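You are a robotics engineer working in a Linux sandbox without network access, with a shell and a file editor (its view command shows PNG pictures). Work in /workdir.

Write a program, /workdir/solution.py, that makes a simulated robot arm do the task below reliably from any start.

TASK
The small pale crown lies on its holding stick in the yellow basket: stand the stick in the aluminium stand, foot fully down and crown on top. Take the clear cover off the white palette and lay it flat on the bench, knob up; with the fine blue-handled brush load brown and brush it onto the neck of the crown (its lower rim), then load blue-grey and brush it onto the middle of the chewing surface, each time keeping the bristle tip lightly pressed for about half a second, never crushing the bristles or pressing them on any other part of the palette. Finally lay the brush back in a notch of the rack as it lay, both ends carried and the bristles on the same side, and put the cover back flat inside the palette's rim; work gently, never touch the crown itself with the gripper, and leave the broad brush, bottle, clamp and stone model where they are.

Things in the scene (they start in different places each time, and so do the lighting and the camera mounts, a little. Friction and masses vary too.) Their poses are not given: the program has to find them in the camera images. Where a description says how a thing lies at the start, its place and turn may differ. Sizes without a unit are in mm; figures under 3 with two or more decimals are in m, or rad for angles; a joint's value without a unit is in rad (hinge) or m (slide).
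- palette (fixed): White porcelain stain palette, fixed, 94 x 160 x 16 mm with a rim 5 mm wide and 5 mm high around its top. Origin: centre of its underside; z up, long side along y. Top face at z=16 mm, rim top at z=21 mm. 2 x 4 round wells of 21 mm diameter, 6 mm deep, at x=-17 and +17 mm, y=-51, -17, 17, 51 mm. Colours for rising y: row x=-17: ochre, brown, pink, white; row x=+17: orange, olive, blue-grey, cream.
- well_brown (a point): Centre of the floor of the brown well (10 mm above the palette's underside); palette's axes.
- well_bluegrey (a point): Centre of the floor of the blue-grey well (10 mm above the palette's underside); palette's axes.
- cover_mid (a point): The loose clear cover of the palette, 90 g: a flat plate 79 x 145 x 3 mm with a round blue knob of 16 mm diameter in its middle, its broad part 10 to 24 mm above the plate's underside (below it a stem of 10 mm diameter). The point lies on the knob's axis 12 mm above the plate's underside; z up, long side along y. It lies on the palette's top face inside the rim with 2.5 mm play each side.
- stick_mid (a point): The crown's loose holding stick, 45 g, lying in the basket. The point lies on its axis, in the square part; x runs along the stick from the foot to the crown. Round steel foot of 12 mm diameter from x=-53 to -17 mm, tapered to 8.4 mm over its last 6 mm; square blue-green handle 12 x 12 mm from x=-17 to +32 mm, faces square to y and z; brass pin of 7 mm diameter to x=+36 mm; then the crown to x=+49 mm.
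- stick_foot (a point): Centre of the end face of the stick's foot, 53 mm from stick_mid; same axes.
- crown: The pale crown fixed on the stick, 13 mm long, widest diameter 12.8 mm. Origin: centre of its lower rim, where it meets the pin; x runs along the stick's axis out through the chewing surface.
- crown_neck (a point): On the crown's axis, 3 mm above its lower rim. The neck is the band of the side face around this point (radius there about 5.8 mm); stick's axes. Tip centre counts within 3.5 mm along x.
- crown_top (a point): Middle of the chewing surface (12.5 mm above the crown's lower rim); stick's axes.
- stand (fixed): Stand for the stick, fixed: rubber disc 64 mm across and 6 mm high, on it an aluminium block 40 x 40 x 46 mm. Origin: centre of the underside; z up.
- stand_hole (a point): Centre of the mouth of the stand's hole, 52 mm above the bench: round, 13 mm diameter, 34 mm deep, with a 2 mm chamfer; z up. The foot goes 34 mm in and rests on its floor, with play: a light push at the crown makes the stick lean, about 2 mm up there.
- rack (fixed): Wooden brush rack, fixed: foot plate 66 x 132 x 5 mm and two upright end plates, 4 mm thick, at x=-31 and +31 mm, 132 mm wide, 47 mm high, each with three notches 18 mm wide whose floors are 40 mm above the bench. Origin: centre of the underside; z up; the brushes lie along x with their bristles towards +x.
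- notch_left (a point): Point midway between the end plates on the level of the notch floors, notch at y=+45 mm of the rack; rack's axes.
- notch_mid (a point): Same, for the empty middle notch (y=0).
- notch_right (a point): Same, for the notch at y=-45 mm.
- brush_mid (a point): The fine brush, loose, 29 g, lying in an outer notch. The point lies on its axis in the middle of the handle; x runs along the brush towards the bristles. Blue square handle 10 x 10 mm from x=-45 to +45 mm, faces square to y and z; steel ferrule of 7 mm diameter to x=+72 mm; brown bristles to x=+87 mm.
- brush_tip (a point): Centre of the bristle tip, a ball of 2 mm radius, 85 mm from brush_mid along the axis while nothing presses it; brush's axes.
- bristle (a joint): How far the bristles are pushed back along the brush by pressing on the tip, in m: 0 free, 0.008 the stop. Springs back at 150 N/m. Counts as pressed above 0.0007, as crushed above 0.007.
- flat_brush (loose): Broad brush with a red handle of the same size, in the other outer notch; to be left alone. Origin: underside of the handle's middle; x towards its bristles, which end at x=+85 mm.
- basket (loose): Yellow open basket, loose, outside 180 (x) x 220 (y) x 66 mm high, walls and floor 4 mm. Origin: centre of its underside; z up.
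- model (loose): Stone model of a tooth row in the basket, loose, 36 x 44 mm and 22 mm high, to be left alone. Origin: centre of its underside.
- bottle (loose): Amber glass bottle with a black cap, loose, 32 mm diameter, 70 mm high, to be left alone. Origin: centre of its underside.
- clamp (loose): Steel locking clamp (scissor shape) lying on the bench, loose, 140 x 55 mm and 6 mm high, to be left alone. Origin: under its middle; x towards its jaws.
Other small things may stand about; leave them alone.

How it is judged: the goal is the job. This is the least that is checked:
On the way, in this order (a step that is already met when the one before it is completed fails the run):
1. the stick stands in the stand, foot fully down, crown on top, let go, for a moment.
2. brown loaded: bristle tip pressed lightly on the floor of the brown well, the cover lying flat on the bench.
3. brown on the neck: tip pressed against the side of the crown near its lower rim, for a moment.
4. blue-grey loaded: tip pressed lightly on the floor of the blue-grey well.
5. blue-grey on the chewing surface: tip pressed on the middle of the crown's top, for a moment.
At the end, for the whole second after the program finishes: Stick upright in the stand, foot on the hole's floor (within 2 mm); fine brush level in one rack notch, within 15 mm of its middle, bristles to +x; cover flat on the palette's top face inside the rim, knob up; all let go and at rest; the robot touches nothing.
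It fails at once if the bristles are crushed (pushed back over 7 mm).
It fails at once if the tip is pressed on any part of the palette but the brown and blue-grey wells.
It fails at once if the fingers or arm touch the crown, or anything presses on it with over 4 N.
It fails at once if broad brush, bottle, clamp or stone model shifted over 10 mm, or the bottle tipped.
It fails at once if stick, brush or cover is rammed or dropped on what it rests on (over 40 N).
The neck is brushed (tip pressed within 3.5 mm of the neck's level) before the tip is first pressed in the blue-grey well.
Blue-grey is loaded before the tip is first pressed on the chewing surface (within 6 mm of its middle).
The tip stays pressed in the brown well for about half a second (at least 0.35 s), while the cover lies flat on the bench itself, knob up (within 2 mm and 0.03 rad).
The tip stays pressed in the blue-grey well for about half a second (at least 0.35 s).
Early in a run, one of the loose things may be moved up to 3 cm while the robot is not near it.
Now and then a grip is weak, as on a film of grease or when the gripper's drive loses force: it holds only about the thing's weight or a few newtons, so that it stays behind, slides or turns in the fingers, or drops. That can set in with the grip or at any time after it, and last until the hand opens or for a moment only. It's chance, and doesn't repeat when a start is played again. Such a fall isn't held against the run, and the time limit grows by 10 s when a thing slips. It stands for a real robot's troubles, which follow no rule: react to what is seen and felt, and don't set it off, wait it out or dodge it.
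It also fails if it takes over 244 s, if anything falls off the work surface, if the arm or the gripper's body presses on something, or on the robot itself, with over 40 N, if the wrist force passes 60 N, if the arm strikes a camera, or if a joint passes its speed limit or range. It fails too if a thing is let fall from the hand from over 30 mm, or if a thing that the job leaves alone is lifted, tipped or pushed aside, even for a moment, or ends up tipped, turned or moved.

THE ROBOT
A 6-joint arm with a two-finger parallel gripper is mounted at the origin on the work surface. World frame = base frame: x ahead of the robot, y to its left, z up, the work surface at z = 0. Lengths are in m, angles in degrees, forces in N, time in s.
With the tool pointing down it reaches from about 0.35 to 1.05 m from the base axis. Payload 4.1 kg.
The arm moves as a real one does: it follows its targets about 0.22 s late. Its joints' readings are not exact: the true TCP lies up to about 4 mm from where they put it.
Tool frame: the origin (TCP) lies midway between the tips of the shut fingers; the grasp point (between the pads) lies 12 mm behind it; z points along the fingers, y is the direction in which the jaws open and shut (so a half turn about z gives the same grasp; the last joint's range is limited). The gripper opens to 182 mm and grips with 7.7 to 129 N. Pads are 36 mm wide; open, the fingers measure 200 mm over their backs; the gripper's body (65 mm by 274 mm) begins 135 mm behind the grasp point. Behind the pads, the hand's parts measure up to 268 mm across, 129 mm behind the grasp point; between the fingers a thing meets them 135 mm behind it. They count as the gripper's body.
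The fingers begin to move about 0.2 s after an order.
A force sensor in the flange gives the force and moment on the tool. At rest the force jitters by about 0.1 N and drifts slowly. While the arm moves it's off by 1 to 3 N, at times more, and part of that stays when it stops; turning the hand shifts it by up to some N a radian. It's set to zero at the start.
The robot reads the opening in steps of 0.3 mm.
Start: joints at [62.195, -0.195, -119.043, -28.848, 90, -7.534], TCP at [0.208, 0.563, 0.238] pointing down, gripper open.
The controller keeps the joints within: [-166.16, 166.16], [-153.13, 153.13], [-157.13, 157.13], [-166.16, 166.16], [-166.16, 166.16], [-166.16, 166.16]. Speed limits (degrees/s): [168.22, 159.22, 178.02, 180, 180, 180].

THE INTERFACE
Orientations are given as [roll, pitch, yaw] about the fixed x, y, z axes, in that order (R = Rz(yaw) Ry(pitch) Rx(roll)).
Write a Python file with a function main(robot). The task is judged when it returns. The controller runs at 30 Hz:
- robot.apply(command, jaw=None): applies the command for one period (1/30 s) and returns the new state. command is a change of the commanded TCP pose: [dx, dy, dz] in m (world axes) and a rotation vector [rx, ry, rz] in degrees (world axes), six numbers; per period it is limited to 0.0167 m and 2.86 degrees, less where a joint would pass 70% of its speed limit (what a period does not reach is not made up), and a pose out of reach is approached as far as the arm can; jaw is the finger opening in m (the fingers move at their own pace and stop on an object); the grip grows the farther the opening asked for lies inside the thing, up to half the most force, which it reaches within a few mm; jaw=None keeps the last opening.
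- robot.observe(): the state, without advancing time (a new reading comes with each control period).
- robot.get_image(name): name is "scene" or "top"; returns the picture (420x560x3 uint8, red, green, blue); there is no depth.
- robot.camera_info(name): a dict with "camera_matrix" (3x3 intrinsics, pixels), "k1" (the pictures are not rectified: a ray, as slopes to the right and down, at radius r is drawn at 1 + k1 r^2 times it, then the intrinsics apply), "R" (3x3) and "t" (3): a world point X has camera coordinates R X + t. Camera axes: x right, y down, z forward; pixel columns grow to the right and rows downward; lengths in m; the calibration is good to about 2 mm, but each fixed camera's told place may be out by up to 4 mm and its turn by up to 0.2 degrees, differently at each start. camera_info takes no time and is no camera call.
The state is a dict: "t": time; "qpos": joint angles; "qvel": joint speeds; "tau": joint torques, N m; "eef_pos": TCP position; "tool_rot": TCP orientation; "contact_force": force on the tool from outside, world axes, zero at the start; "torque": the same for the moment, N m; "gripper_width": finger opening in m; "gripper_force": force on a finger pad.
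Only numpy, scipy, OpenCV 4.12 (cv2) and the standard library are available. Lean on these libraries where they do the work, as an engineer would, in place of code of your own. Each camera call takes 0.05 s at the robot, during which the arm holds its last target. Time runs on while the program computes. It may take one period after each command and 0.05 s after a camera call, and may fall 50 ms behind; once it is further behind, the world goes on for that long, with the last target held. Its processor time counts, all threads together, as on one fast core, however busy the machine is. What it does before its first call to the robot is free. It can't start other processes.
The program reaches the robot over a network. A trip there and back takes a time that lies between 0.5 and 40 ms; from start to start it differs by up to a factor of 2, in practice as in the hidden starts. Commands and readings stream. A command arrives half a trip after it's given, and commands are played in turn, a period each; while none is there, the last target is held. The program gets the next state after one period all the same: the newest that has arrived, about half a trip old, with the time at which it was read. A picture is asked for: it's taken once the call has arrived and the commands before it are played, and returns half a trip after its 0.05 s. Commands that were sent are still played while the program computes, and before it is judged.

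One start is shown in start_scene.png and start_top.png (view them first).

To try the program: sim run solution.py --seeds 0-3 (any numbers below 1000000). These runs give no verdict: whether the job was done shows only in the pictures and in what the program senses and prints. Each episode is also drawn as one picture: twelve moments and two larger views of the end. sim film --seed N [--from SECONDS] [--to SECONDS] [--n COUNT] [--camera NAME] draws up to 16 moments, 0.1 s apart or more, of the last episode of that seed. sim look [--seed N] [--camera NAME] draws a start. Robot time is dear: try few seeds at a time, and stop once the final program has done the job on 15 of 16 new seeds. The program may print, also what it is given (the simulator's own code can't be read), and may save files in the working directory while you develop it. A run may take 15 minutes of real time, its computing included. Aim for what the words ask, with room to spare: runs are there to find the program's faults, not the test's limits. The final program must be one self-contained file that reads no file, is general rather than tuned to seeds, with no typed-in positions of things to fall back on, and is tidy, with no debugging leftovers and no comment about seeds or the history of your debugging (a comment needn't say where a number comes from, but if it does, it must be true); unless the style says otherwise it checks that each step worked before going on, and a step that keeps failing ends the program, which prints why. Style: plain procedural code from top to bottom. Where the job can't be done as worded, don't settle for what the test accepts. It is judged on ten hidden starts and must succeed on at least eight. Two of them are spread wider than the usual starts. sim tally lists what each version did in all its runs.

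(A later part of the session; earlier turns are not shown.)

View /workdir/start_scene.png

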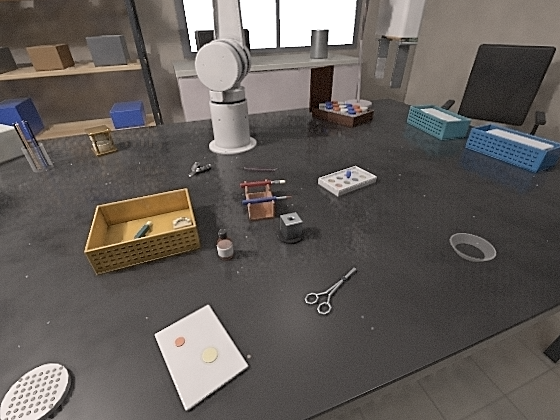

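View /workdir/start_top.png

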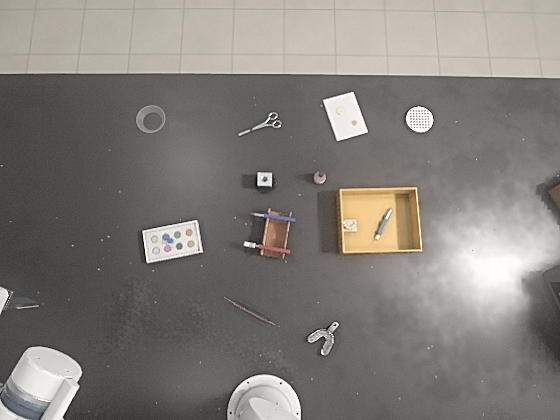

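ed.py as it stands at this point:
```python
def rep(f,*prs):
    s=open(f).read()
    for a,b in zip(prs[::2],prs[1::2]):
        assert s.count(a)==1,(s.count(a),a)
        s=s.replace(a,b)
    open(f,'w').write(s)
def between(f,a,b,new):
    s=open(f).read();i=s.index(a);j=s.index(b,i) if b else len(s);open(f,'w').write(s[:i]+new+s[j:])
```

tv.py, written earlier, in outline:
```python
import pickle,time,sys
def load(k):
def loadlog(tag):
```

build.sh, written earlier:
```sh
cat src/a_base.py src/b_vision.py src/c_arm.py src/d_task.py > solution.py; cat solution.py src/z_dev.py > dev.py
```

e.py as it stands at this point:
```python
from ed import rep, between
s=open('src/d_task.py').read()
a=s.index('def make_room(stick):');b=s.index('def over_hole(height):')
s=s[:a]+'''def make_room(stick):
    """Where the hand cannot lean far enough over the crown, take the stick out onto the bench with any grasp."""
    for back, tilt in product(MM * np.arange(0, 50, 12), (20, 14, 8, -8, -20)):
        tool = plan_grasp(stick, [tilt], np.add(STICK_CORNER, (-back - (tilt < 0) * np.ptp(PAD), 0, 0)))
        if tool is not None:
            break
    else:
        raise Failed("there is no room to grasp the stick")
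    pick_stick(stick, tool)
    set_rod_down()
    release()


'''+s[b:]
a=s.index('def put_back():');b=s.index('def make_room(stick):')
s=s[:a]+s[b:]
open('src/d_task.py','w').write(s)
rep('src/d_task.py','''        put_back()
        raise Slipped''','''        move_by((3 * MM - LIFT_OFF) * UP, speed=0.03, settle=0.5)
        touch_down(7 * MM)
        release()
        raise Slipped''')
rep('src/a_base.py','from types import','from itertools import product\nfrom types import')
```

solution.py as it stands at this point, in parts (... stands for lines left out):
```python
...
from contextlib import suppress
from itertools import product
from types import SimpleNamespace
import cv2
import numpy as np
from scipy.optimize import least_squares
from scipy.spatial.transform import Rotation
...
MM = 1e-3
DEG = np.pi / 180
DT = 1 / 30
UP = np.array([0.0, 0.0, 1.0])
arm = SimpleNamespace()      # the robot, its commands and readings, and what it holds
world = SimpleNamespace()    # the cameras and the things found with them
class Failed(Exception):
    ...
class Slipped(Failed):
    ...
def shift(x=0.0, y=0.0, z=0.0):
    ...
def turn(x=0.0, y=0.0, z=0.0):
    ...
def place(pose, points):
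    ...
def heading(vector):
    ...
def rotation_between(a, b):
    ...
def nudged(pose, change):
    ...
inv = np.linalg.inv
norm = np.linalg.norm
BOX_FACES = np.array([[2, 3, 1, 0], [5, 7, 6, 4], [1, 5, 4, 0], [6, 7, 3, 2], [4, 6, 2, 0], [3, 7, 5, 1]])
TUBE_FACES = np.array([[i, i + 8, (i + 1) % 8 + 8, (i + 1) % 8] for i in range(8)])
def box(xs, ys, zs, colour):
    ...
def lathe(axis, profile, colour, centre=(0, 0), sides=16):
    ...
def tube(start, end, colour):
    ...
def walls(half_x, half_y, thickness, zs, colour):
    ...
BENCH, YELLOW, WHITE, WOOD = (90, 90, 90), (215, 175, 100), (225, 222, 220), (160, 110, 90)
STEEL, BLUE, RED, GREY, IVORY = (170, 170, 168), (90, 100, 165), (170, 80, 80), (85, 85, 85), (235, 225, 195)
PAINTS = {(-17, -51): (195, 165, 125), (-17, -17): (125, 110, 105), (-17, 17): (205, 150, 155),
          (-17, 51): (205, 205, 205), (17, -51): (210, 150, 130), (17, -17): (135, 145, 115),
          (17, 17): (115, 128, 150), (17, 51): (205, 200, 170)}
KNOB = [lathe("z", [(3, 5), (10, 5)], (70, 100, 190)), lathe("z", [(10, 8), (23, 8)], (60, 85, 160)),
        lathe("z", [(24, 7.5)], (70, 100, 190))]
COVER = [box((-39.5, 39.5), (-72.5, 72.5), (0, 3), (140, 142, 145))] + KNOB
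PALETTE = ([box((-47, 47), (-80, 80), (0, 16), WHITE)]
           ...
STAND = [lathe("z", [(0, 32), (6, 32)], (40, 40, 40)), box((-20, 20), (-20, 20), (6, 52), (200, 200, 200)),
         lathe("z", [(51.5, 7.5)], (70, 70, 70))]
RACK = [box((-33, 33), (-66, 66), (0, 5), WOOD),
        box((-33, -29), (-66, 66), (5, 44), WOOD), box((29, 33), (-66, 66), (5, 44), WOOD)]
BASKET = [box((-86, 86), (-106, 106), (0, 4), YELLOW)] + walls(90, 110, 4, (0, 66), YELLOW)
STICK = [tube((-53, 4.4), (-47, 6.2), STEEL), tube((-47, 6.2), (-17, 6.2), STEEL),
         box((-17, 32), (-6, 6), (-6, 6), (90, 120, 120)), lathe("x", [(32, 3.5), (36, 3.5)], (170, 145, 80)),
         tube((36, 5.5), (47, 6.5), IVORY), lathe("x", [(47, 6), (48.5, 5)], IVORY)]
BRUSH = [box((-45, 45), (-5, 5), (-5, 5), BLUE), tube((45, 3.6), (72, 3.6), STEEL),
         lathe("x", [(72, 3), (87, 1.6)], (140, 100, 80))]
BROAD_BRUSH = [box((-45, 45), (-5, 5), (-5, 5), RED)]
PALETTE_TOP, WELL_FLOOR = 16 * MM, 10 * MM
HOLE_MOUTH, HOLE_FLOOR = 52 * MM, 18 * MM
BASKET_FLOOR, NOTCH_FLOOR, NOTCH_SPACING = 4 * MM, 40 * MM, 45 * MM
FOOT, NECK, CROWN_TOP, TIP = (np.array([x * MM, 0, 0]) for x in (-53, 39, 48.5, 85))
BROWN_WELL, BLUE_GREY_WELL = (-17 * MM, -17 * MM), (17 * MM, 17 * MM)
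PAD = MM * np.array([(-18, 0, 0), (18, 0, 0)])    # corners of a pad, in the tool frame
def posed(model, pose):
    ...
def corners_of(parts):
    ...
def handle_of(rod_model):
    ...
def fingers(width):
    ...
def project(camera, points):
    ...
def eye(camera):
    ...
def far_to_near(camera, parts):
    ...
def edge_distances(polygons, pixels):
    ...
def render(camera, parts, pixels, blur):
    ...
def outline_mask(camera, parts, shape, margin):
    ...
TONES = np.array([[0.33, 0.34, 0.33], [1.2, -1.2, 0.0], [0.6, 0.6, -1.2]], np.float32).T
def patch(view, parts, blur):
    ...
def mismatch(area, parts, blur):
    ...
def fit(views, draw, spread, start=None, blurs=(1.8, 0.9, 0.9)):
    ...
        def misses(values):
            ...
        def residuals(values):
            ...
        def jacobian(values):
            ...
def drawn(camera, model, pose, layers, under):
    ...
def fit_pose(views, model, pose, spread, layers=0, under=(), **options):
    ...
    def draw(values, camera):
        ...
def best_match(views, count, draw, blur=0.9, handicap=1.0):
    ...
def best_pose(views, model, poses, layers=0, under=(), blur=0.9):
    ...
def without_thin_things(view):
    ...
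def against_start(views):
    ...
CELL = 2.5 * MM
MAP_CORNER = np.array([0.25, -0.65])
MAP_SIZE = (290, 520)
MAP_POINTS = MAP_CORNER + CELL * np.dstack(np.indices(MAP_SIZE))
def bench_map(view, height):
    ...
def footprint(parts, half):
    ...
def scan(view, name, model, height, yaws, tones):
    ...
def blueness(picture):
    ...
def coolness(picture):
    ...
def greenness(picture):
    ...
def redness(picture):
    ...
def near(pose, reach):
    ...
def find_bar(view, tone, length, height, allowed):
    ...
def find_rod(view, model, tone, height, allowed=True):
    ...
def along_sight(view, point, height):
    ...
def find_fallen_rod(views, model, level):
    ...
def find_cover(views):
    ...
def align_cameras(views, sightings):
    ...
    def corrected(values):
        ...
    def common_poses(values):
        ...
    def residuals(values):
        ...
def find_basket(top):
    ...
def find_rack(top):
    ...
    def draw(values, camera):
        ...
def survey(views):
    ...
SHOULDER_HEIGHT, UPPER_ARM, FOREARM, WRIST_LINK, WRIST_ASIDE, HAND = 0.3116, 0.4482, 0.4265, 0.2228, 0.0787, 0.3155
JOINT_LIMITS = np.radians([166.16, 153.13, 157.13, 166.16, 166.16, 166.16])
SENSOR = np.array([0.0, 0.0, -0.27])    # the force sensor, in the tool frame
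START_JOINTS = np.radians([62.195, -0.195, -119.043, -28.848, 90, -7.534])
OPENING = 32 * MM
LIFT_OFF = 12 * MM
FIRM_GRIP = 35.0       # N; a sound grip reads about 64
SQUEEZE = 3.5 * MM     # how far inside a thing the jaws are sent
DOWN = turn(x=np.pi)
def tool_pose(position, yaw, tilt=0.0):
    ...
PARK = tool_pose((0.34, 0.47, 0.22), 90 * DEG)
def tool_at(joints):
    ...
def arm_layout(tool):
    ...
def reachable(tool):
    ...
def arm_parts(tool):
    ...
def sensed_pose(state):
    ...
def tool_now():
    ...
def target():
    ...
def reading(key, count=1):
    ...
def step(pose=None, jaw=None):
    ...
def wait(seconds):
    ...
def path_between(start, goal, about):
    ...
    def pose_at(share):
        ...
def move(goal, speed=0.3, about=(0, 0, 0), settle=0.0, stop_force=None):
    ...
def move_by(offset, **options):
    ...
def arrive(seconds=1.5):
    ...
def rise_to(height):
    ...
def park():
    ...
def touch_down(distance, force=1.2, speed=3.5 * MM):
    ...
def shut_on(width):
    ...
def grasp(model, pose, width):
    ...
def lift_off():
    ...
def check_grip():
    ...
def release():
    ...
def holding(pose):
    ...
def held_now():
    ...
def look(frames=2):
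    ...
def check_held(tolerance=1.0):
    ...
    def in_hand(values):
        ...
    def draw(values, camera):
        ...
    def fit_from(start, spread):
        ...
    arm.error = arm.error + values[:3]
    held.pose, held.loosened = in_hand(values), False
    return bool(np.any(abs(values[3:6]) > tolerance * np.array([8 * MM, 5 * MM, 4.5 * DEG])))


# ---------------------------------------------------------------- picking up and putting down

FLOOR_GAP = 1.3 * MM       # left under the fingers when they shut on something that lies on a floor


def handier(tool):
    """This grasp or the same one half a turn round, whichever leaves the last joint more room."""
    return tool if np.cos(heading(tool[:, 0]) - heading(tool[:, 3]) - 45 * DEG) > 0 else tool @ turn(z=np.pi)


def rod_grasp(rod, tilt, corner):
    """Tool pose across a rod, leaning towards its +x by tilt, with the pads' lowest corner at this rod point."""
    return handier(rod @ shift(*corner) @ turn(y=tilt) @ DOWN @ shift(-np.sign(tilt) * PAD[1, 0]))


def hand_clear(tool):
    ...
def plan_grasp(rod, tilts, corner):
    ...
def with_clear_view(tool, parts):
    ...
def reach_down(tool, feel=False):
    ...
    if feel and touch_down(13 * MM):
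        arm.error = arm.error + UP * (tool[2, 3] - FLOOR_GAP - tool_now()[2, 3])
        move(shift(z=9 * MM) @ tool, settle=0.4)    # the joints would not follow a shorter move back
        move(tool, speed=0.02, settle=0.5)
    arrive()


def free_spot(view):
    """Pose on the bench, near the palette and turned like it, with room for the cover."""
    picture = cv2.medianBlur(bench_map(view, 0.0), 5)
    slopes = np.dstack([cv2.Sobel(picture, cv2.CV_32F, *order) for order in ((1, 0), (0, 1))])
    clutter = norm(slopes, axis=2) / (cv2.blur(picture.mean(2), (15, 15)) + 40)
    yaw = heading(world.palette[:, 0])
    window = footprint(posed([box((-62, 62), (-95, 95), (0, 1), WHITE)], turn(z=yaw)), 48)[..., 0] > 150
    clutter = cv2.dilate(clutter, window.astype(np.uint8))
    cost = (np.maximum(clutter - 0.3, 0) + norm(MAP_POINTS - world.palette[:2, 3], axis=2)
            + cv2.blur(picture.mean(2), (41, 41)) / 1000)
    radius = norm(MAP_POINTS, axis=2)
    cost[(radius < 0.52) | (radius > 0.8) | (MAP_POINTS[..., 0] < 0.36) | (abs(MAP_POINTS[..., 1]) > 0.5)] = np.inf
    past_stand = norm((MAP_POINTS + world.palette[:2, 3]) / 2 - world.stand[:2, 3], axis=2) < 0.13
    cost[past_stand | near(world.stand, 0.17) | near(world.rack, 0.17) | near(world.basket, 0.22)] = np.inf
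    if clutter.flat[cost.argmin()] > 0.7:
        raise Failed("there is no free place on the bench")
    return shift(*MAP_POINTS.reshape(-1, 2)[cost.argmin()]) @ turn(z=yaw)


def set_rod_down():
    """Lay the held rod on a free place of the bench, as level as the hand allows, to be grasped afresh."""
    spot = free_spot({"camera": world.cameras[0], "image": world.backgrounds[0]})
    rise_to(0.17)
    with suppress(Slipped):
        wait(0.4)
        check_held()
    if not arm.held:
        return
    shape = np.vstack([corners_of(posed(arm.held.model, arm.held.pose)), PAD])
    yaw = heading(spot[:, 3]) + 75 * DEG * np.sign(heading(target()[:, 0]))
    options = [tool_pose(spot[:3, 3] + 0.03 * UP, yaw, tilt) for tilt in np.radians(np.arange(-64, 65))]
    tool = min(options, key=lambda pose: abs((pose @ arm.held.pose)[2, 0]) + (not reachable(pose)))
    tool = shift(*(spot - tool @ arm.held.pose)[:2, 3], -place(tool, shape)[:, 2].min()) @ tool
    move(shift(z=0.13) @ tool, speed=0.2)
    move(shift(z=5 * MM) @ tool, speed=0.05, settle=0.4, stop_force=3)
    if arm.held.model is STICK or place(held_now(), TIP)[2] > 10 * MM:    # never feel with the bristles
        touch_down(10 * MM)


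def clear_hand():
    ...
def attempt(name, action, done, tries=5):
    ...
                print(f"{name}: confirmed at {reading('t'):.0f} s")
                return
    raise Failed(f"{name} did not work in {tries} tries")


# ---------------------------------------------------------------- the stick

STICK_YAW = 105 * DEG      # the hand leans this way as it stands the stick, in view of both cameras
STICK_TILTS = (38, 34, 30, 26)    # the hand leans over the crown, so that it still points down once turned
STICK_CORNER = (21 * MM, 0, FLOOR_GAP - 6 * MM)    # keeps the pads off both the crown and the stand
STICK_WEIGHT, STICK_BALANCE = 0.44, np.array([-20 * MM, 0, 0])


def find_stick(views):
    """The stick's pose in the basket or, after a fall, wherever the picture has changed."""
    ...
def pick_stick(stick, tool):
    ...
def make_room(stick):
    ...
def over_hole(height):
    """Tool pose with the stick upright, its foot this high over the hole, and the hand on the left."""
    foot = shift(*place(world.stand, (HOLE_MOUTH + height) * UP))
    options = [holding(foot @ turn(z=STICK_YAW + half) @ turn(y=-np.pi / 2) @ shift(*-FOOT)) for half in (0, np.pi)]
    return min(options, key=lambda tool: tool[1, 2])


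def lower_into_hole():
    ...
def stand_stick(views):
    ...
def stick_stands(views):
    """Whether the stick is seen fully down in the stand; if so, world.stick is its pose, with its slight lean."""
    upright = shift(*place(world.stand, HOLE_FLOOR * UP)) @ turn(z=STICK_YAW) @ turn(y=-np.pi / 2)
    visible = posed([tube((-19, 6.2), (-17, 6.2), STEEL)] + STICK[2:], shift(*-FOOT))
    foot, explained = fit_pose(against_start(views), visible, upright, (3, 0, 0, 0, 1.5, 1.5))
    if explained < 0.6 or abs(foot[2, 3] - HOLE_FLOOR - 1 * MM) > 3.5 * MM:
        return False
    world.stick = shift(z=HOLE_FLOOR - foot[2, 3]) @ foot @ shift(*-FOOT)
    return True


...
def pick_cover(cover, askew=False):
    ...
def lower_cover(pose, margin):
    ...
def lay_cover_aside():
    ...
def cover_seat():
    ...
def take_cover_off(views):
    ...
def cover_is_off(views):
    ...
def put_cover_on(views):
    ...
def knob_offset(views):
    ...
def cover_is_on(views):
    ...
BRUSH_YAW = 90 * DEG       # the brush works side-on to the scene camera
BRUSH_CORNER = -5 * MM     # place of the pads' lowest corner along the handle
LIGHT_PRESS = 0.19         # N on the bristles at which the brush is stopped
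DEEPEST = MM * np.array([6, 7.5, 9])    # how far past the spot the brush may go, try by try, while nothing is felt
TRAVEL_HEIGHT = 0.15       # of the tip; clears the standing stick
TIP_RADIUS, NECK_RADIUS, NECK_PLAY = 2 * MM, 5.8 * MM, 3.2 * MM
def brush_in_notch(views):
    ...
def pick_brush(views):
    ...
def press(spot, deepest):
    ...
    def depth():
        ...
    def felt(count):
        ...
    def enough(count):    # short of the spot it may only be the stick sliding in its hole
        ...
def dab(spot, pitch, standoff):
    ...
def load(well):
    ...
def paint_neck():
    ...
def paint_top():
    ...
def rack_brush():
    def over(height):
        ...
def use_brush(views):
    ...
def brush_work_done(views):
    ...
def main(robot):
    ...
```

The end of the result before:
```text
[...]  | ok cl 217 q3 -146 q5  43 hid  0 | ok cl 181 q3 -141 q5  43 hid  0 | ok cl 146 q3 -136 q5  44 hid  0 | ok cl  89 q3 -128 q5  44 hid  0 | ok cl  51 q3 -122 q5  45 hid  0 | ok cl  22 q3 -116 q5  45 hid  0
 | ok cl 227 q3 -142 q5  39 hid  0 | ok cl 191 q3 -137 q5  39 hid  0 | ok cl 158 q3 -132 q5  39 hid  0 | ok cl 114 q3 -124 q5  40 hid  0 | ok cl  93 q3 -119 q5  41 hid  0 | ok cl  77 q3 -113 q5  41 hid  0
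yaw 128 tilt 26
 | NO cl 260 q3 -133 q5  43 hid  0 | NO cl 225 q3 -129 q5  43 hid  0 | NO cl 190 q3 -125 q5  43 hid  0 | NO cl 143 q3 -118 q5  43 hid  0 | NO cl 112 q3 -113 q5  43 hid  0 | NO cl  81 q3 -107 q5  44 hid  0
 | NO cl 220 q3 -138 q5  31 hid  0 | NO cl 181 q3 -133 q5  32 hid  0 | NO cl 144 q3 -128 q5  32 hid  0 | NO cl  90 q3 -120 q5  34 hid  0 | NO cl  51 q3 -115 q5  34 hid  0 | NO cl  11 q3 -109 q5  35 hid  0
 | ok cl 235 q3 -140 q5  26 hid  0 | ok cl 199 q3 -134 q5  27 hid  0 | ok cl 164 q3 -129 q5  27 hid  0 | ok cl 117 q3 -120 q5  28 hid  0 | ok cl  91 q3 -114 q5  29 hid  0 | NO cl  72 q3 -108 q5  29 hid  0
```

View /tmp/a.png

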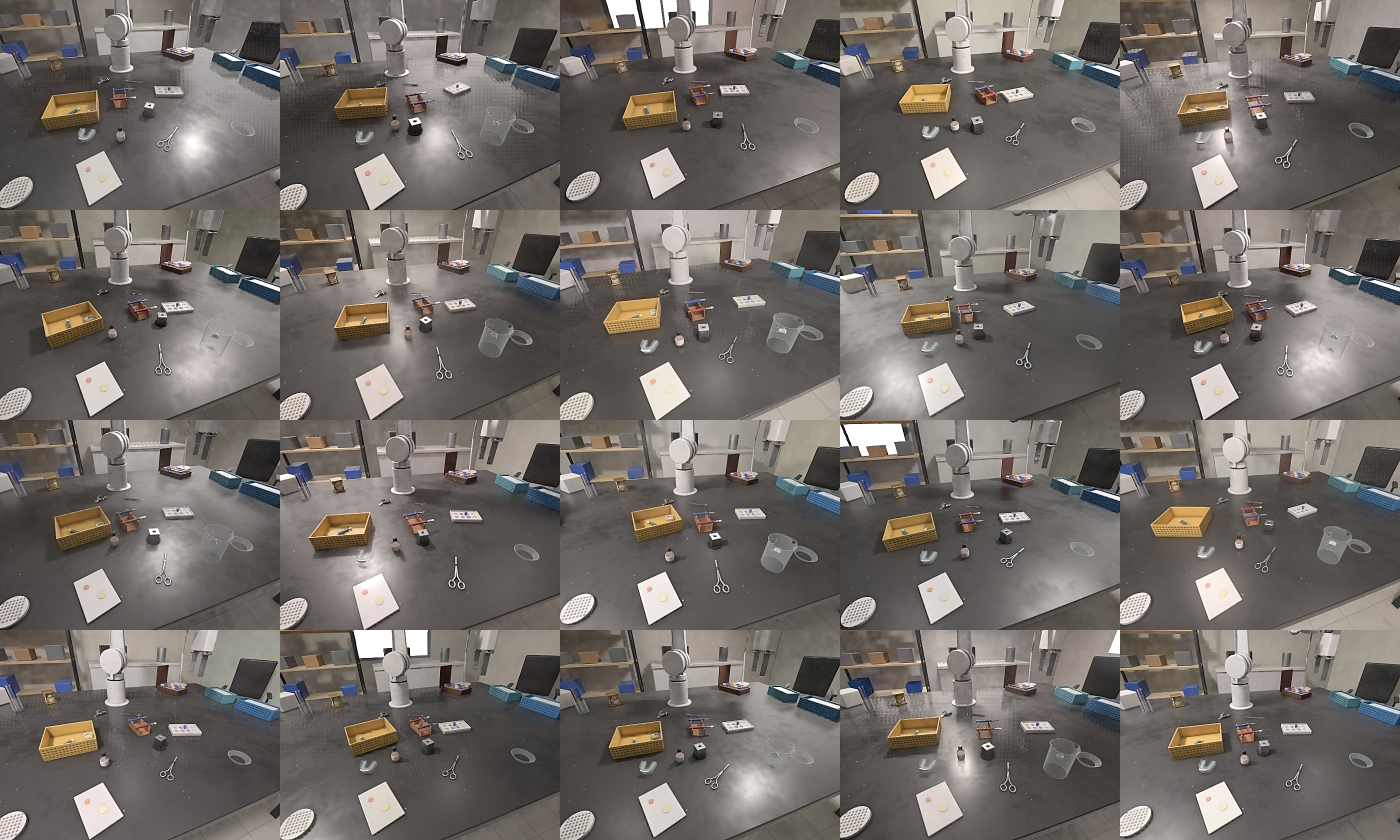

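```bash
cd /workdir && cat > e.py <<'EOF'
from ed import rep
rep('src/d_task.py','''STICK_YAW = 105 * DEG      # the hand leans this way as it stands the stick, in view of both cameras
''','')
rep('src/d_task.py','''FLOOR_GAP = 1.3 * MM       # left under the fingers when they shut on something that lies on a floor
''','''FLOOR_GAP = 1.3 * MM       # left under the fingers when they shut on something that lies on a floor


def leaning_side(pose):
    """Yaw towards which the hand leans at this place: left, in view of both cameras, and in from the bench's edge."""
    return heading(pose[:, 3]) + 112 * DEG
''')
rep('src/d_task.py','''    options = [holding(foot @ turn(z=STICK_YAW + half) @ turn(y=-np.pi / 2) @ shift(*-FOOT)) for half in (0, np.pi)]
''','''    options = [holding(foot @ turn(z=leaning_side(foot) + half) @ turn(y=-np.pi / 2) @ shift(*-FOOT))
               for half in (0, np.pi)]
''')
rep('src/d_task.py','@ turn(z=STICK_YAW) @','@ turn(z=leaning_side(world.stand)) @')
rep('src/d_task.py','''    yaw = heading(spot[:, 3]) + 75 * DEG * np.sign(heading(target()[:, 0]))
    options = [tool_pose(spot[:3, 3] + 0.03 * UP, yaw, tilt) for tilt in np.radians(np.arange(-64, 65))]
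''','''    options = [tool_pose(spot[:3, 3] + 0.03 * UP, leaning_side(spot), tilt) @ turn(z=half)
               for tilt in np.radians(np.arange(65)) for half in (0, np.pi)]
''')
EOF
python3 e.py && sh build.sh && grep -n STICK_YAW solution.py src/*; awk 'length>120' solution.py; cat > t15.py <<'EOF'
import solution as S
from solution import *
import pickle
np.set_printoptions(precision=0,suppress=True,linewidth=200)
from tv import load
W=pickle.load(open('w40.pkl','rb'))
B=np.array([(x,y,z) for x in(-.033,.033) for y in np.linspace(-.137,.137,15) for z in(-.141,-.2,-.27)])
def cl(T):
    P=place(T,B);return 1e3*np.min(np.hypot(np.maximum(norm(P[:,:2]-(.84,.2),axis=1)-.05,0),np.maximum(P[:,2]-.118,0)))
def pathok(a,b,about=(0,0,0)):
    f=path_between(a,b,about);L=[arm_layout(f(s)) for s in np.linspace(0,1,21)]
    if any(l is None for l in L):return 'NONE'
    J=np.array([l[0] for l in L]);return '%s r4 %.0f z4 %.0f q6 %.0f..%.0f'%('ok' if np.all(abs(J)<JOINT_LIMITS-DEG) else 'LIM',1e3*min(norm(l[2][:2]) for l in L),1e3*min(l[2][2] for l in L),J[0,5]/DEG,J[-1,5]/DEG)
for k,(w,st) in enumerate(W):
    vars(world).update(w);V=load(k);V[0]['camera']=w['cameras'][0]
    spot=free_spot(V[0]);out=str(k)
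    T=rod_grasp(st,26*DEG,STICK_CORNER);arm.held=SimpleNamespace(pose=inv(T)@st);H=over_hole(-.034);out+=' ins %s %.0f z4 %.0f'%(reachable(H),cl(H),arm_layout(H)[2][2]*1e3)
    T=rod_grasp(st,20*DEG,STICK_CORNER);hp=inv(T)@st
    br=world.rack@shift(0,.045,.045);Tb=rod_grasp(br,-32*DEG,(-.005,0,-.012))
    for T,hp,til,cor,z in((T,hp,STICK_TILTS,STICK_CORNER,.006),(Tb,inv(Tb)@br,(-32,-38,-26),(-.005,0,-.0037),.005)):
        options = [tool_pose(spot[:3, 3] + 0.03 * UP, leaning_side(spot), tilt) @ turn(z=half) for tilt in np.radians(np.arange(65)) for half in (0, np.pi)]
        tool=min(options, key=lambda pose: abs((pose @ hp)[2, 0]) + (not reachable(pose)))
        s2=shift(*spot[:2,3],z)@turn(z=heading((tool@hp)[:,0]));G=plan_grasp(s2,til,cor)
        out+=' | lev %.2f %s cl %.0f'%((tool@hp)[2,0],pathok(shift(z=.17-T[2,3])@T,shift(z=.1)@tool),cl(G) if G is not None else -1)
    print(out)
EOF
python3 t15.py
```

```text
0 ins True 101 z4 194 | lev -0.00 ok r4 304 z4 387 q6 9..69 cl 174 | lev -0.00 LIM r4 160 z4 294 q6 -128..73 cl 144
1 ins True 29 z4 175 | lev -0.00 ok r4 235 z4 372 q6 -50..69 cl 315 | lev 0.00 ok r4 194 z4 294 q6 -120..73 cl 285
2 ins True 11 z4 175 | lev -0.00 ok r4 291 z4 370 q6 -60..69 cl 155 | lev -0.00 LIM r4 154 z4 294 q6 -128..73 cl 128
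3 ins True 27 z4 173 | lev 0.00 ok r4 236 z4 370 q6 -58..69 cl 138 | lev 0.00 ok r4 191 z4 294 q6 -130..72 cl 109
4 ins True 57 z4 185 | lev -0.00 ok r4 284 z4 366 q6 -99..69 cl 180 | lev -0.00 ok r4 207 z4 294 q6 -120..72 cl 150
5 ins True 120 z4 192 | lev -0.00 ok r4 334 z4 369 q6 -65..69 cl 180 | lev -0.00 ok r4 206 z4 294 q6 -129..72 cl 150
6 ins True 78 z4 190 | lev -0.00 ok r4 262 z4 377 q6 -21..69 cl 188 | lev 0.00 LIM r4 172 z4 294 q6 -125..72 cl 158
7 ins True 31 z4 177 | lev -0.00 ok r4 272 z4 397 q6 29..69 cl 208 | lev 0.00 ok r4 208 z4 294 q6 -127..72 cl 178
8 ins True 62 z4 184 | lev -0.00 ok r4 239 z4 386 q6 7..69 cl 225 | lev -0.00 LIM r4 178 z4 294 q6 -132..73 cl 195
9 ins True 50 z4 181 | lev -0.00 ok r4 235 z4 370 q6 -57..69 cl 201 | lev 0.00 ok r4 201 z4 294 q6 -128..72 cl 171
10 ins True 32 z4 178 | lev -0.00 ok r4 335 z4 365 q6 -102..69 cl 152 | lev 0.00 ok r4 230 z4 293 q6 -136..72 cl 122
11 ins True 71 z4 188 | lev -0.00 ok r4 313 z4 389 q6 15..69 cl 177 | lev -0.00 ok r4 207 z4 294 q6 -131..72 cl 147
12 ins True 39 z4 180 | lev -0.00 ok r4 202 z4 366 q6 -94..69 cl 524 | lev 0.00 LIM r4 132 z4 294 q6 -120..75 cl 493
13 ins True 86 z4 182 | lev 0.00 ok r4 321 z4 367 q6 -87..69 cl 203 | lev 0.00 ok r4 184 z4 294 q6 -128..72 cl 172
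14 ins True 115 z4 197 | lev 0.00 ok r4 306 z4 365 q6 -100..69 cl 293 | lev 0.00 ok r4 182 z4 294 q6 -128..72 cl 263
15 ins True 96 z4 187 | lev -0.00 ok r4 305 z4 387 q6 9..69 cl 165 | lev 0.00 ok r4 193 z4 294 q6 -129..72 cl 135
16 ins True 57 z4 185 | lev -0.00 ok r4 287 z4 367 q6 -82..69 cl 151 | lev -0.00 ok r4 181 z4 294 q6 -132..72 cl 121
17 ins True 54 z4 182 | lev 0.00 ok r4 295 z4 371 q6 -52..69 cl 192 | lev -0.00 LIM r4 146 z4 296 q6 -114..73 cl 162
18 ins True 33 z4 179 | lev 0.00 ok r4 242 z4 375 q6 -30..69 cl 200 | lev -0.00 ok r4 187 z4 296 q6 -108..72 cl 170
19 ins True 64 z4 187 | lev -0.00 ok r4 288 z4 384 q6 3..69 cl 164 | lev 0.00 ok r4 187 z4 294 q6 -134..73 cl 134
20 ins True 71 z4 186 | lev -0.00 ok r4 233 z4 377 q6 -20..69 cl 248 | lev 0.00 LIM r4 180 z4 293 q6 -139..73 cl 218
21 ins True 25 z4 177 | lev 0.00 ok r4 272 z4 369 q6 -63..69 cl 206 | lev 0.00 LIM r4 155 z4 294 q6 -126..74 cl 177
22 ins True 28 z4 178 | lev -0.00 ok r4 285 z4 381 q6 -4..69 cl 515 | lev 0.00 LIM r4 146 z4 294 q6 -131..74 cl 484
23 ins True 11 z4 175 | lev 0.00 ok r4 215 z4 370 q6 -63..69 cl 261 | lev -0.00 ok r4 183 z4 294 q6 -120..73 cl 231
24 ins True 25 z4 176 | lev 0.00 ok r4 204 z4 381 q6 -8..69 cl 231 | lev -0.00 LIM r4 181 z4 294 q6 -125..73 cl 201
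25 ins True 55 z4 184 | lev 0.00 ok r4 285 z4 370 q6 -57..69 cl 207 | lev 0.00 LIM r4 134 z4 294 q6 -129..74 cl 179
26 ins True 84 z4 191 | lev 0.00 ok r4 214 z4 387 q6 8..69 cl 217 | lev 0.00 ok r4 191 z4 296 q6 -111..72 cl 186
27 ins True 117 z4 198 | lev -0.00 ok r4 306 z4 365 q6 -100..69 cl 228 | lev 0.00 LIM r4 168 z4 295 q6 -119..72 cl 197
28 ins True 82 z4 183 | lev 0.00 ok r4 279 z4 381 q6 -7..69 cl 200 | lev -0.00 ok r4 217 z4 294 q6 -127..72 cl 170
29 ins True 79 z4 188 | lev -0.00 ok r4 241 z4 367 q6 -81..69 cl 465 | lev 0.00 LIM r4 127 z4 295 q6 -117..75 cl 434
30 ins True 74 z4 187 | lev 0.00 ok r4 218 z4 375 q6 -31..69 cl 265 | lev 0.00 LIM r4 167 z4 294 q6 -128..73 cl 235
31 ins True 38 z4 181 | lev 0.00 ok r4 233 z4 375 q6 -31..69 cl 203 | lev 0.00 ok r4 226 z4 296 q6 -110..72 cl 173
32 ins True 20 z4 175 | lev -0.00 ok r4 261 z4 393 q6 22..69 cl 157 | lev 0.00 LIM r4 166 z4 295 q6 -120..72 cl 127
33 ins True 88 z4 191 | lev 0.00 ok r4 286 z4 383 q6 -1..69 cl 187 | lev 0.00 ok r4 206 z4 294 q6 -133..72 cl 157
34 ins True 72 z4 188 | lev 0.00 ok r4 257 z4 370 q6 -57..69 cl 227 | lev 0.00 ok r4 193 z4 292 q6 -142..73 cl 197
35 ins True 63 z4 180 | lev -0.00 ok r4 278 z4 367 q6 -84..69 cl 232 | lev -0.00 ok r4 208 z4 295 q6 -114..73 cl 202
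36 ins True 114 z4 197 | lev -0.00 ok r4 235 z4 377 q6 -23..69 cl 174 | lev -0.00 LIM r4 167 z4 294 q6 -126..72 cl 144
37 ins True 118 z4 199 | lev -0.00 ok r4 256 z4 372 q6 -48..69 cl 207 | lev -0.00 ok r4 185 z4 296 q6 -115..72 cl 177
38 ins True 51 z4 182 | lev -0.00 ok r4 241 z4 384 q6 2..69 cl 146 | lev 0.00 ok r4 213 z4 294 q6 -131..72 cl 116
39 ins True 71 z4 187 | lev -0.00 ok r4 215 z4 382 q6 -3..69 cl 442 | lev 0.00 LIM r4 128 z4 294 q6 -121..75 cl 412
```

```bash
cd /workdir && cat > t15.py <<'EOF'
import solution as S
from solution import *
import pickle,collections
np.set_printoptions(precision=0,suppress=True,linewidth=200)
from tv import load
W=pickle.load(open('w40.pkl','rb'))
B=np.array([(x,y,z) for x in(-.033,.033) for y in np.linspace(-.137,.137,15) for z in(-.141,-.2,-.27)])
def cl(T):
    P=place(T,B);return 1e3*np.min(np.hypot(np.maximum(norm(P[:,:2]-(.84,.2),axis=1)-.05,0),np.maximum(P[:,2]-.118,0)))
def pathok(a,b,about=(0,0,0)):
    f=path_between(a,b,about);L=[arm_layout(f(s)) for s in np.linspace(0,1,21)]
    if any(l is None for l in L):return 0,0,0
    J=np.array([l[0] for l in L]);return np.all(abs(J)<JOINT_LIMITS-DEG),1e3*min(norm(l[2][:2]) for l in L),abs(J[0,5]-J[-1,5])/DEG
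R=collections.defaultdict(list)
for k,(w,st) in enumerate(W):
    vars(world).update(w);V=load(k);V[0]['camera']=w['cameras'][0]
    spot=free_spot(V[0]);cases=[]
    T=rod_grasp(st,20*DEG,STICK_CORNER);cases.append(('basket',T,inv(T)@st,0))
    T=rod_grasp(st,34*DEG,STICK_CORNER);arm.held=SimpleNamespace(pose=inv(T)@st);cases.append(('hole',over_hole(.02),arm.held.pose,0))
    br=world.rack@shift(0,.045,.045);Tb=rod_grasp(br,-32*DEG,(-.005,0,-.012));hp=inv(Tb)@br;cases.append(('rack',Tb,hp,1))
    for n,p,pi in(('well',world.palette[:3,3]+.05*UP,85),('neck',world.stand[:3,3]+.11*UP,6),('top',world.stand[:3,3]+.15*UP,85)):
        cases.append((n,shift(*p)@turn(z=BRUSH_YAW)@turn(y=pi*DEG)@shift(*-TIP)@inv(hp),hp,1))
    for n,T,hp,b in cases:
      til,cor,z=((STICK_TILTS,STICK_CORNER,.006),((-32,-38,-26),(-.005,0,-.0037),.005))[b]
      for side in(1,-1):
        options = [tool_pose(spot[:3, 3] + 0.03 * UP, heading(spot[:,3])+side*112*DEG, tilt) @ turn(z=half) for tilt in np.radians(np.arange(0,65,2)) for half in (0, np.pi)]
        tool=min(options, key=lambda pose: abs((pose @ hp)[2, 0]) + (not reachable(pose)))
        s2=shift(*spot[:2,3],z)@turn(z=heading((tool@hp)[:,0]));G=plan_grasp(s2,til,cor)
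        R[n,side].append((*pathok(shift(z=max(.17-T[2,3],0))@T,shift(z=.1)@tool),cl(G) if G is not None else -1,abs((tool@hp)[2,0])*100))
for k,v in R.items():v=np.array(v,float);print(k,'ok',v[:,0].sum(),'r4 min',v[:,1].min().round(),'dq6',v[:,2].min().round(),v[:,2].max().round(),'cl',np.sort(v[:,3])[:8],v[:,4].max().round())
EOF
python3 t15.py
```

```text
('basket', 1) ok 40.0 r4 min 202.0 dq6 40.0 171.0 cl [138.35 145.73 150.72 151.91 155.05 157.11 164.11 164.51] 0.0
('basket', -1) ok 40.0 r4 min 204.0 dq6 0.0 112.0 cl [ 0.    0.    0.    0.    0.   15.41 21.24 22.05] 0.0
('hole', 1) ok 40.0 r4 min 239.0 dq6 169.0 177.0 cl [138.35 145.73 150.72 151.91 155.05 157.11 164.11 164.51] 0.0
('hole', -1) ok 40.0 r4 min 255.0 dq6 1.0 13.0 cl [ 0.    0.    0.    0.    0.   15.41 21.24 22.05] 0.0
('rack', 1) ok 23.0 r4 min 127.0 dq6 179.0 215.0 cl [108.99 116.19 121.1  122.28 127.39 128.28 134.39 134.69] 0.0
('rack', -1) ok 40.0 r4 min 188.0 dq6 20.0 52.0 cl [0.   0.   0.   0.   0.   0.   0.57 1.41] 0.0
('well', 1) ok 40.0 r4 min 243.0 dq6 104.0 114.0 cl [108.99 116.19 121.1  122.28 127.39 128.28 134.39 134.69] 0.0
('well', -1) ok 40.0 r4 min 255.0 dq6 46.0 64.0 cl [0.   0.   0.   0.   0.   0.   0.57 1.41] 0.0
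('neck', 1) ok 40.0 r4 min 214.0 dq6 182.0 199.0 cl [108.99 116.19 121.1  122.28 127.39 128.28 134.39 134.69] 0.0
('neck', -1) ok 40.0 r4 min 255.0 dq6 18.0 37.0 cl [0.   0.   0.   0.   0.   0.   0.57 1.41] 0.0
('top', 1) ok 40.0 r4 min 244.0 dq6 130.0 152.0 cl [108.99 116.19 121.1  122.28 127.39 128.28 134.39 134.69] 0.0
('top', -1) ok 40.0 r4 min 255.0 dq6 10.0 31.0 cl [0.   0.   0.   0.   0.   0.   0.57 1.41] 0.0
```

```bash
cd /workdir && cat > e.py <<'EOF'
from ed import rep
rep('src/d_task.py','''def leaning_side(pose):
    """Yaw towards which the hand leans at this place: left, in view of both cameras, and in from the bench's edge."""
    return heading(pose[:, 3]) + 112 * DEG
''','''def leaning_side(pose, side=1):
    """Yaw for the hand to lean towards at this place: to the left (1) or right (-1), and a little towards the base."""
    return heading(pose[:, 3]) + side * 112 * DEG
''')
rep('src/d_task.py','''def free_spot(view):
    """Pose on the bench, near the palette and turned like it, with room for the cover."""''','''def free_spot(view, from_stand=0.17):
    """Pose on the bench, near the palette and turned like it, with room for the cover."""''')
rep('src/d_task.py','near(world.stand, 0.17) |','near(world.stand, from_stand) |')
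rep('src/d_task.py','''    spot = free_spot({"camera": world.cameras[0], "image": world.backgrounds[0]})
''','''    side, from_stand = (1, 0.17) if arm.held.model is STICK else (-1, 0.32)    # on the right the hand nears the stand
    spot = free_spot({"camera": world.cameras[0], "image": world.backgrounds[0]}, from_stand)
''')
rep('src/d_task.py','leaning_side(spot), tilt)','leaning_side(spot, side), tilt)')
EOF
python3 e.py && sh build.sh; awk 'length>120' solution.py; sed -i 's/spot=free_spot(V\[0\]);/spot=free_spot(V[0],.32);print(spot[:2,3]*1e3,end="");/' t15.py; python3 t15.py
```

```text
[590.  362.5][567.5 332.5][382.5 352.5][650.  232.5][395. 345.][585. 420.][652.5 320. ][642.5 270. ][615. 265.][655.  272.5][412.5 317.5][400. 335.][365. 375.][407.5 325. ][602.5 357.5][445. 320.][662.5 317.5][632.5 272.5][677.5 300. ][402.5 330. ][577.5 342.5][592.5 287.5][392.5 420. ][580.  282.5][655. 355.][567.5 317.5][655.  292.5][640.  347.5][435. 365.][405. 335.][575. 275.][665. 310.][652.5 292.5][665. 280.][590.  317.5][565.  357.5][642.5 230. ][687.5 312.5][682.5 282.5][415. 315.]('basket', 1) ok 40.0 r4 min 202.0 dq6 40.0 171.0 cl [170.23 173.53 188.65 199.57 200.8  205.53 207.3  208.15] 0.0
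('basket', -1) ok 40.0 r4 min 204.0 dq6 0.0 112.0 cl [0.   0.   0.   0.   0.   0.   0.   1.06] 0.0
('hole', 1) ok 40.0 r4 min 238.0 dq6 169.0 178.0 cl [170.23 173.53 188.65 199.57 200.8  205.53 207.3  208.15] 0.0
('hole', -1) ok 40.0 r4 min 254.0 dq6 1.0 14.0 cl [0.   0.   0.   0.   0.   0.   0.   1.06] 0.0
('rack', 1) ok 22.0 r4 min 110.0 dq6 179.0 215.0 cl [140.33 143.63 158.58 169.43 170.63 175.32 177.08 177.93] 0.0
('rack', -1) ok 40.0 r4 min 188.0 dq6 20.0 53.0 cl [0. 0. 0. 0. 0. 0. 0. 0.] 0.0
('well', 1) ok 40.0 r4 min 233.0 dq6 104.0 115.0 cl [140.33 143.63 158.58 169.43 170.63 175.32 177.08 177.93] 0.0
('well', -1) ok 40.0 r4 min 254.0 dq6 45.0 64.0 cl [0. 0. 0. 0. 0. 0. 0. 0.] 0.0
('neck', 1) ok 40.0 r4 min 212.0 dq6 183.0 199.0 cl [140.33 143.63 158.58 169.43 170.63 175.32 177.08 177.93] 0.0
('neck', -1) ok 40.0 r4 min 254.0 dq6 12.0 37.0 cl [0. 0. 0. 0. 0. 0. 0. 0.] 0.0
('top', 1) ok 40.0 r4 min 244.0 dq6 129.0 152.0 cl [140.33 143.63 158.58 169.43 170.63 175.32 177.08 177.93] 0.0
('top', -1) ok 40.0 r4 min 254.0 dq6 9.0 38.0 cl [0. 0. 0. 0. 0. 0. 0. 0.] 0.0
```

```bash
cd /workdir && cat > e.py <<'EOF'
from ed import rep
rep('src/d_task.py','''def leaning_side(pose, side=1):
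    """Yaw for the hand to lean towards at this place: to the left (1) or right (-1), and a little towards the base."""
    return heading(pose[:, 3]) + side * 112 * DEG
''','''def leaning_side(pose):
    """Yaw for the hand to lean towards at this place: to the left, where there is room, and a little inwards."""
    return heading(pose[:, 3]) + 112 * DEG
''')
rep('src/d_task.py','def free_spot(view, from_stand=0.17):','def free_spot(view):')
rep('src/d_task.py','near(world.stand, from_stand) |','near(world.stand, 0.17) |')
rep('src/d_task.py','''    side, from_stand = (1, 0.17) if arm.held.model is STICK else (-1, 0.32)    # on the right the hand nears the stand
    spot = free_spot({"camera": world.cameras[0], "image": world.backgrounds[0]}, from_stand)
    rise_to(0.17)
''','''    spot = free_spot({"camera": world.cameras[0], "image": world.backgrounds[0]})
    rise_to(0.2)
''')
rep('src/d_task.py','leaning_side(spot, side), tilt)','leaning_side(spot), tilt)')
rep('src/d_task.py','''    move(shift(z=0.13) @ tool, speed=0.2)
''','''    if arm.held.model is BRUSH:    # turn it round upright; leaning towards the base, the elbow would fold too far
        move(tool_pose(spot[:3, 3] + 0.2 * UP, heading(spot[:, 3])), speed=0.2)
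    move(shift(z=0.13) @ tool, speed=0.2)
''')
EOF
python3 e.py && sh build.sh; awk 'length>120' solution.py; python3 - <<'EOF'
s=open('t15.py').read()
s=s.replace('spot=free_spot(V[0],.32);print(spot[:2,3]*1e3,end="");','spot=free_spot(V[0],) ;').replace('for side in(1,-1)','for side in(1,)')
s=s.replace("R[n,side].append((*pathok(shift(z=max(.17-T[2,3],0))@T,shift(z=.1)@tool),","M=tool_pose(spot[:3,3]+.2*UP,heading(spot[:,3]));A=shift(z=max(.2-T[2,3],0))@T;E=shift(z=.1)@tool\n        R[n,side].append((*(np.minimum(pathok(A,M),pathok(M,E)) if b else pathok(A,E)),")
s=s.replace("R[n,side].append((*(np","R['park',b].append((*pathok(shift(z=.17)@G,PARK),0,0));R['frompark',b].append((*pathok(PARK,shift(z=.12)@G),0,0))\n        if b:R['towell',b].append((*pathok(shift(z=.15)@G,shift(*world.palette[:2,3],.15)@turn(z=BRUSH_YAW)@turn(y=85*DEG)@shift(*-TIP)@inv(inv(G)@s2),place(inv(G)@s2,TIP)),0,0));R['torack',b].append((*pathok(shift(z=.15)@G,shift(z=.1)@br@inv(inv(G)@s2),place(inv(G)@s2,TIP)),0,0))\n        if b:\n          for nn,p,pi in(('toneck',world.stand[:3,3]+.15*UP,6),('totop',world.stand[:3,3]+.15*UP,85)):R[nn,b].append((*pathok(shift(z=.15)@G,shift(*p)@turn(z=BRUSH_YAW)@turn(y=pi*DEG)@shift(*-TIP)@inv(inv(G)@s2),place(inv(G)@s2,TIP)),0,0))\n        R[n,side].append((*(np")
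s=s.replace("'ok',v[:,0].sum()","'ok',v[:,0].mean()")
open('t15.py','w').write(s)
EOF
python3 t15.py
```

```text
('park', 0) ok 1.0 r4 min 255.0 dq6 57.0 63.0 cl [0. 0. 0. 0. 0. 0. 0. 0.] 0.0
('frompark', 0) ok 1.0 r4 min 255.0 dq6 57.0 63.0 cl [0. 0. 0. 0. 0. 0. 0. 0.] 0.0
('basket', 1) ok 1.0 r4 min 202.0 dq6 40.0 171.0 cl [138.35 145.73 150.72 151.91 155.05 157.11 164.11 164.51] 0.0
('hole', 1) ok 1.0 r4 min 239.0 dq6 169.0 177.0 cl [138.35 145.73 150.72 151.91 155.05 157.11 164.11 164.51] 0.0
('park', 1) ok 1.0 r4 min 258.0 dq6 63.0 66.0 cl [0. 0. 0. 0. 0. 0. 0. 0.] 0.0
('frompark', 1) ok 1.0 r4 min 258.0 dq6 63.0 66.0 cl [0. 0. 0. 0. 0. 0. 0. 0.] 0.0
('towell', 1) ok 1.0 r4 min 237.0 dq6 248.0 258.0 cl [0. 0. 0. 0. 0. 0. 0. 0.] 0.0
('torack', 1) ok 1.0 r4 min 188.0 dq6 146.0 182.0 cl [0. 0. 0. 0. 0. 0. 0. 0.] 0.0
('toneck', 1) ok 1.0 r4 min 258.0 dq6 162.0 179.0 cl [0. 0. 0. 0. 0. 0. 0. 0.] 0.0
('totop', 1) ok 1.0 r4 min 258.0 dq6 210.0 232.0 cl [0. 0. 0. 0. 0. 0. 0. 0.] 0.0
('rack', 1) ok 1.0 r4 min 185.0 dq6 78.0 84.0 cl [108.99 116.19 121.1  122.28 127.39 128.28 134.39 134.69] 0.0
('well', 1) ok 1.0 r4 min 226.0 dq6 24.0 35.0 cl [108.99 116.19 121.1  122.28 127.39 128.28 134.39 134.69] 0.0
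('neck', 1) ok 1.0 r4 min 226.0 dq6 78.0 84.0 cl [108.99 116.19 121.1  122.28 127.39 128.28 134.39 134.69] 0.0
('top', 1) ok 1.0 r4 min 226.0 dq6 51.0 73.0 cl [108.99 116.19 121.1  122.28 127.39 128.28 134.39 134.69] 0.0
```

```bash
cd /workdir && (cat dev.py; cat <<'EOF'
_ch2=check_held;_once=[]
def check_held(**k):
    r=_ch2(**k)
    if arm.held.model is BRUSH and not _once and (k if world.stand[0,3]>.655 and world.stand[0,3]<.664 else world.strokes_done==1):
        _once.append(1);print('INJECT');return True
    return r
EOF
) > devA.py; sim run devA.py --seeds 203,104 | grep -v 'held False'; sim tally | tail -2
```

```text
seed 203: stopped at 244.01 s: out of time (244.01 s, 13.73 s of it while the program computed)
  peaks (forces smoothed over 0.04 s; joint_speed as a share of its limit): {'wrist_N': 14.06, 'joint_speed': 0.41}
  printed:
    0.0 stand_stick
    0.0 make_room
       15.5 touch True 5.393318448264582
       19.9 grasp w 11.2 F 64.5 err [ 0.   0.  -1.4]
       carried 1.23 tilt 20
    21.5 set_rod_down
       23.3 held True [(array([  4.1,  -4.8,   3.6,   4.6,   0.4, -84.6,  -1.5]), 0.95)] err [ 4.1 -4.8  2.2]
       33.2 touch True [625.1 275.   11.4]
       standing False [ 6.8 31.  24.1] expl -120.79
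    38.6 stand_stick
       48.7 touch True 2.286152097581099
       53.5 grasp w 11.2 F 64.4 err [ 4.1 -4.8 -0.1]
       carried 1.54 tilt 38
    65.8 lower_into_hole
       73.9 foot [-2.   0.8 19.1] pad 70.0
       standing True [ 0.4  6.8 15. ] expl 0.91
    standing the stick: confirmed at 80 s
    80.5 take_cover_off
       cover on True [0.6 1.  1.1] expl 0.90
       88.6 grasp w 14.7 F 64.5 err [5.2 1.  1.3]
       96.1 touch True [625.2 267.6   0.2]
       cover off True [625.4 269.1   0. ] yaw -0.3 expl 0.93 err [5.2 2.5 1.1]
    taking the cover off: confirmed at 101 s
    100.6 pick_brush
       brush [-2.9 -2.2  0. ] True [0.7 0.1 1.  4.2 0.1] expl 0.84
       113.5 grasp w 9.6 F 64.5 err [5.2 2.5 1.1]
    INJECT
    116.1   !! pick_brush the brush shifted as it was lifted
    painting: the brush shifted as it was lifted
    116.1 set_rod_down
       128.4 touch True [375.  362.6  16.1]
    133.5 pick_brush
       brush [372.3 368.5   5. ] False [ 1.1  0.3 -0.6 36.9  9.3] expl 0.82
       142.1 touch True 2.8507452002953184
       150.1 grasp w 8.9 F 64.5 err [ 5.2 -3.5 -0.3]
    152.8 load
       press True depth 3.7 F 0.28 travel 3.3 t>.12N 0.70 off [ 0.1  0.3 -3.6]
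    167.8 paint_neck
       press True depth 3.9 F 0.37 travel 3.2 t>.12N 0.77 off [-0.3  3.8 -0.4]
       standing True [ 1.  36.6 13.9] expl 0.92
    178.3 load
       press True depth 2.8 F 0.40 travel 2.9 t>.12N 0.63 off [ 0.2  0.1 -2.8]
    188.4 paint_top
       press True depth 2.6 F 0.40 travel 3.1 t>.12N 0.73 off [-0.2  0.7 -2.6]
    197.6 rack_brush
       207.3 touch True [460.8 -12.2  46. ]
       brush [ 3.1 -0.9  0. ] True [ 0.8  0.3  1.1  9.1 -2. ] expl 0.85
    painting: confirmed at 213 s
    213.3 put_cover_on
       cover off True [625.3 269.1   0. ] yaw -0.2 expl 0.93 err [5.2 2.5 1.1]
       222.6 grasp w 14.7 F 64.5 err [5.2 2.5 1.1]
    224.2   !! put_cover_on the grip has gone weak
    putting the cover on: the grip has gone weak
       233.7 touch True [625.8 268.6  -0.1]
       cover on False [ 0.2  0.7 -5.2] expl 0.93
    238.2 put_cover_on
       cover off True [625.9 268.6   0. ] yaw -0.3 expl 0.93 err [5.2 2.5 1.1]
seed 104: ran (200.6 s, 11.35 s of it while the program computed)
  peaks (forces smoothed over 0.04 s; joint_speed as a share of its limit): {'wrist_N': 13.42, 'joint_speed': 0.44}
  printed:
    0.0 stand_stick
       15.4 touch True 6.3726062577857485
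       19.9 grasp w 11.2 F 64.5 err [ 0.   0.  -2.4]
       carried 0.97 tilt 38
    33.0 lower_into_hole
       40.0 foot [ 0.5 -0.2 18.6] pad 61.3
       standing True [ 0.8 -2.7  7.6] expl 0.93
    standing the stick: confirmed at 46 s
    45.9 take_cover_off
       cover on True [-0.4  1.6  1.1] expl 0.92
       54.1 grasp w 14.7 F 64.5 err [4.2 1.8 0.1]
       61.5 touch True [682.7 267.5   0.2]
       cover off True [682.9 268.5   0. ] yaw -0.5 expl 0.89 err [ 4.3  2.6 -0.1]
    taking the cover off: confirmed at 66 s
    66.1 pick_brush
       brush [-7.1 -2.7  0. ] True [ 0.8  0.1  0.8 -3.   5.7] expl 0.80
       75.7 grasp w 9.6 F 64.5 err [ 4.3  2.6 -0.1]
    INJECT
    78.3   !! pick_brush the brush shifted as it was lifted
    painting: the brush shifted as it was lifted
    78.3 set_rod_down
       90.3 touch True [424.9 312.6  13.4]
    95.4 pick_brush
       brush [424.3 314.5   5. ] False [  1.3   0.3  -0.1 -43.8 -13. ] expl 0.88
       104.9 touch True 0.5209120528897153
       112.7 grasp w 8.9 F 64.5 err [ 4.3 -1.1 -0.5]
    115.3 load
       press True depth 3.8 F 0.34 travel 2.8 t>.12N 0.67 off [ 0.2 -0.5 -3.9]
    130.6 paint_neck
       press True depth 4.4 F 0.43 travel 4.9 t>.12N 1.07 off [-0.3  4.4 -0.4]
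       standing True [ 1.1 34.3  2.9] expl 0.93
    141.0 load
       press True depth 4.6 F 0.36 travel 3.1 t>.12N 0.73 off [ 0.1  0.4 -4.6]
    153.1 paint_top
       press True depth 3.9 F 0.34 travel 3.1 t>.12N 0.77 off [ 0.   0.2 -3.9]
    161.9 rack_brush
       171.4 touch True [477.8  61.7  45.6]
       brush [-1.2 -0.1  0. ] True [1.3 0.4 0.8 4.9 4. ] expl 0.82
    painting: confirmed at 178 s
    177.7 put_cover_on
       cover off True [683.  268.4   0. ] yaw -0.5 expl 0.89 err [ 4.4  2.6 -0.1]
       187.1 grasp w 14.7 F 64.5 err [ 4.4  2.6 -0.1]
       194.3 touch True [554.3 287.5  15.8]
       cover on True [0.8 1.2 0.7] expl 0.91
    putting the cover on: confirmed at 199 s
       standing True [ 0.7 26.7  9.1] expl 0.92
    Done.
    weak at []
    end 198.6
    logs/023_6568.pkl
seed 104 drawn, picture: /workdir/pics/film_73_104.png
seed 203 drawn, picture: /workdir/pics/film_73_203.png
2 run
version 18, devA.py: 2 runs, on seeds 104,203; peak wrist force 14 N, highest fall 2 mm, largest shift of a thing to be left alone 0 mm
The program as it stands hasn't run.
```

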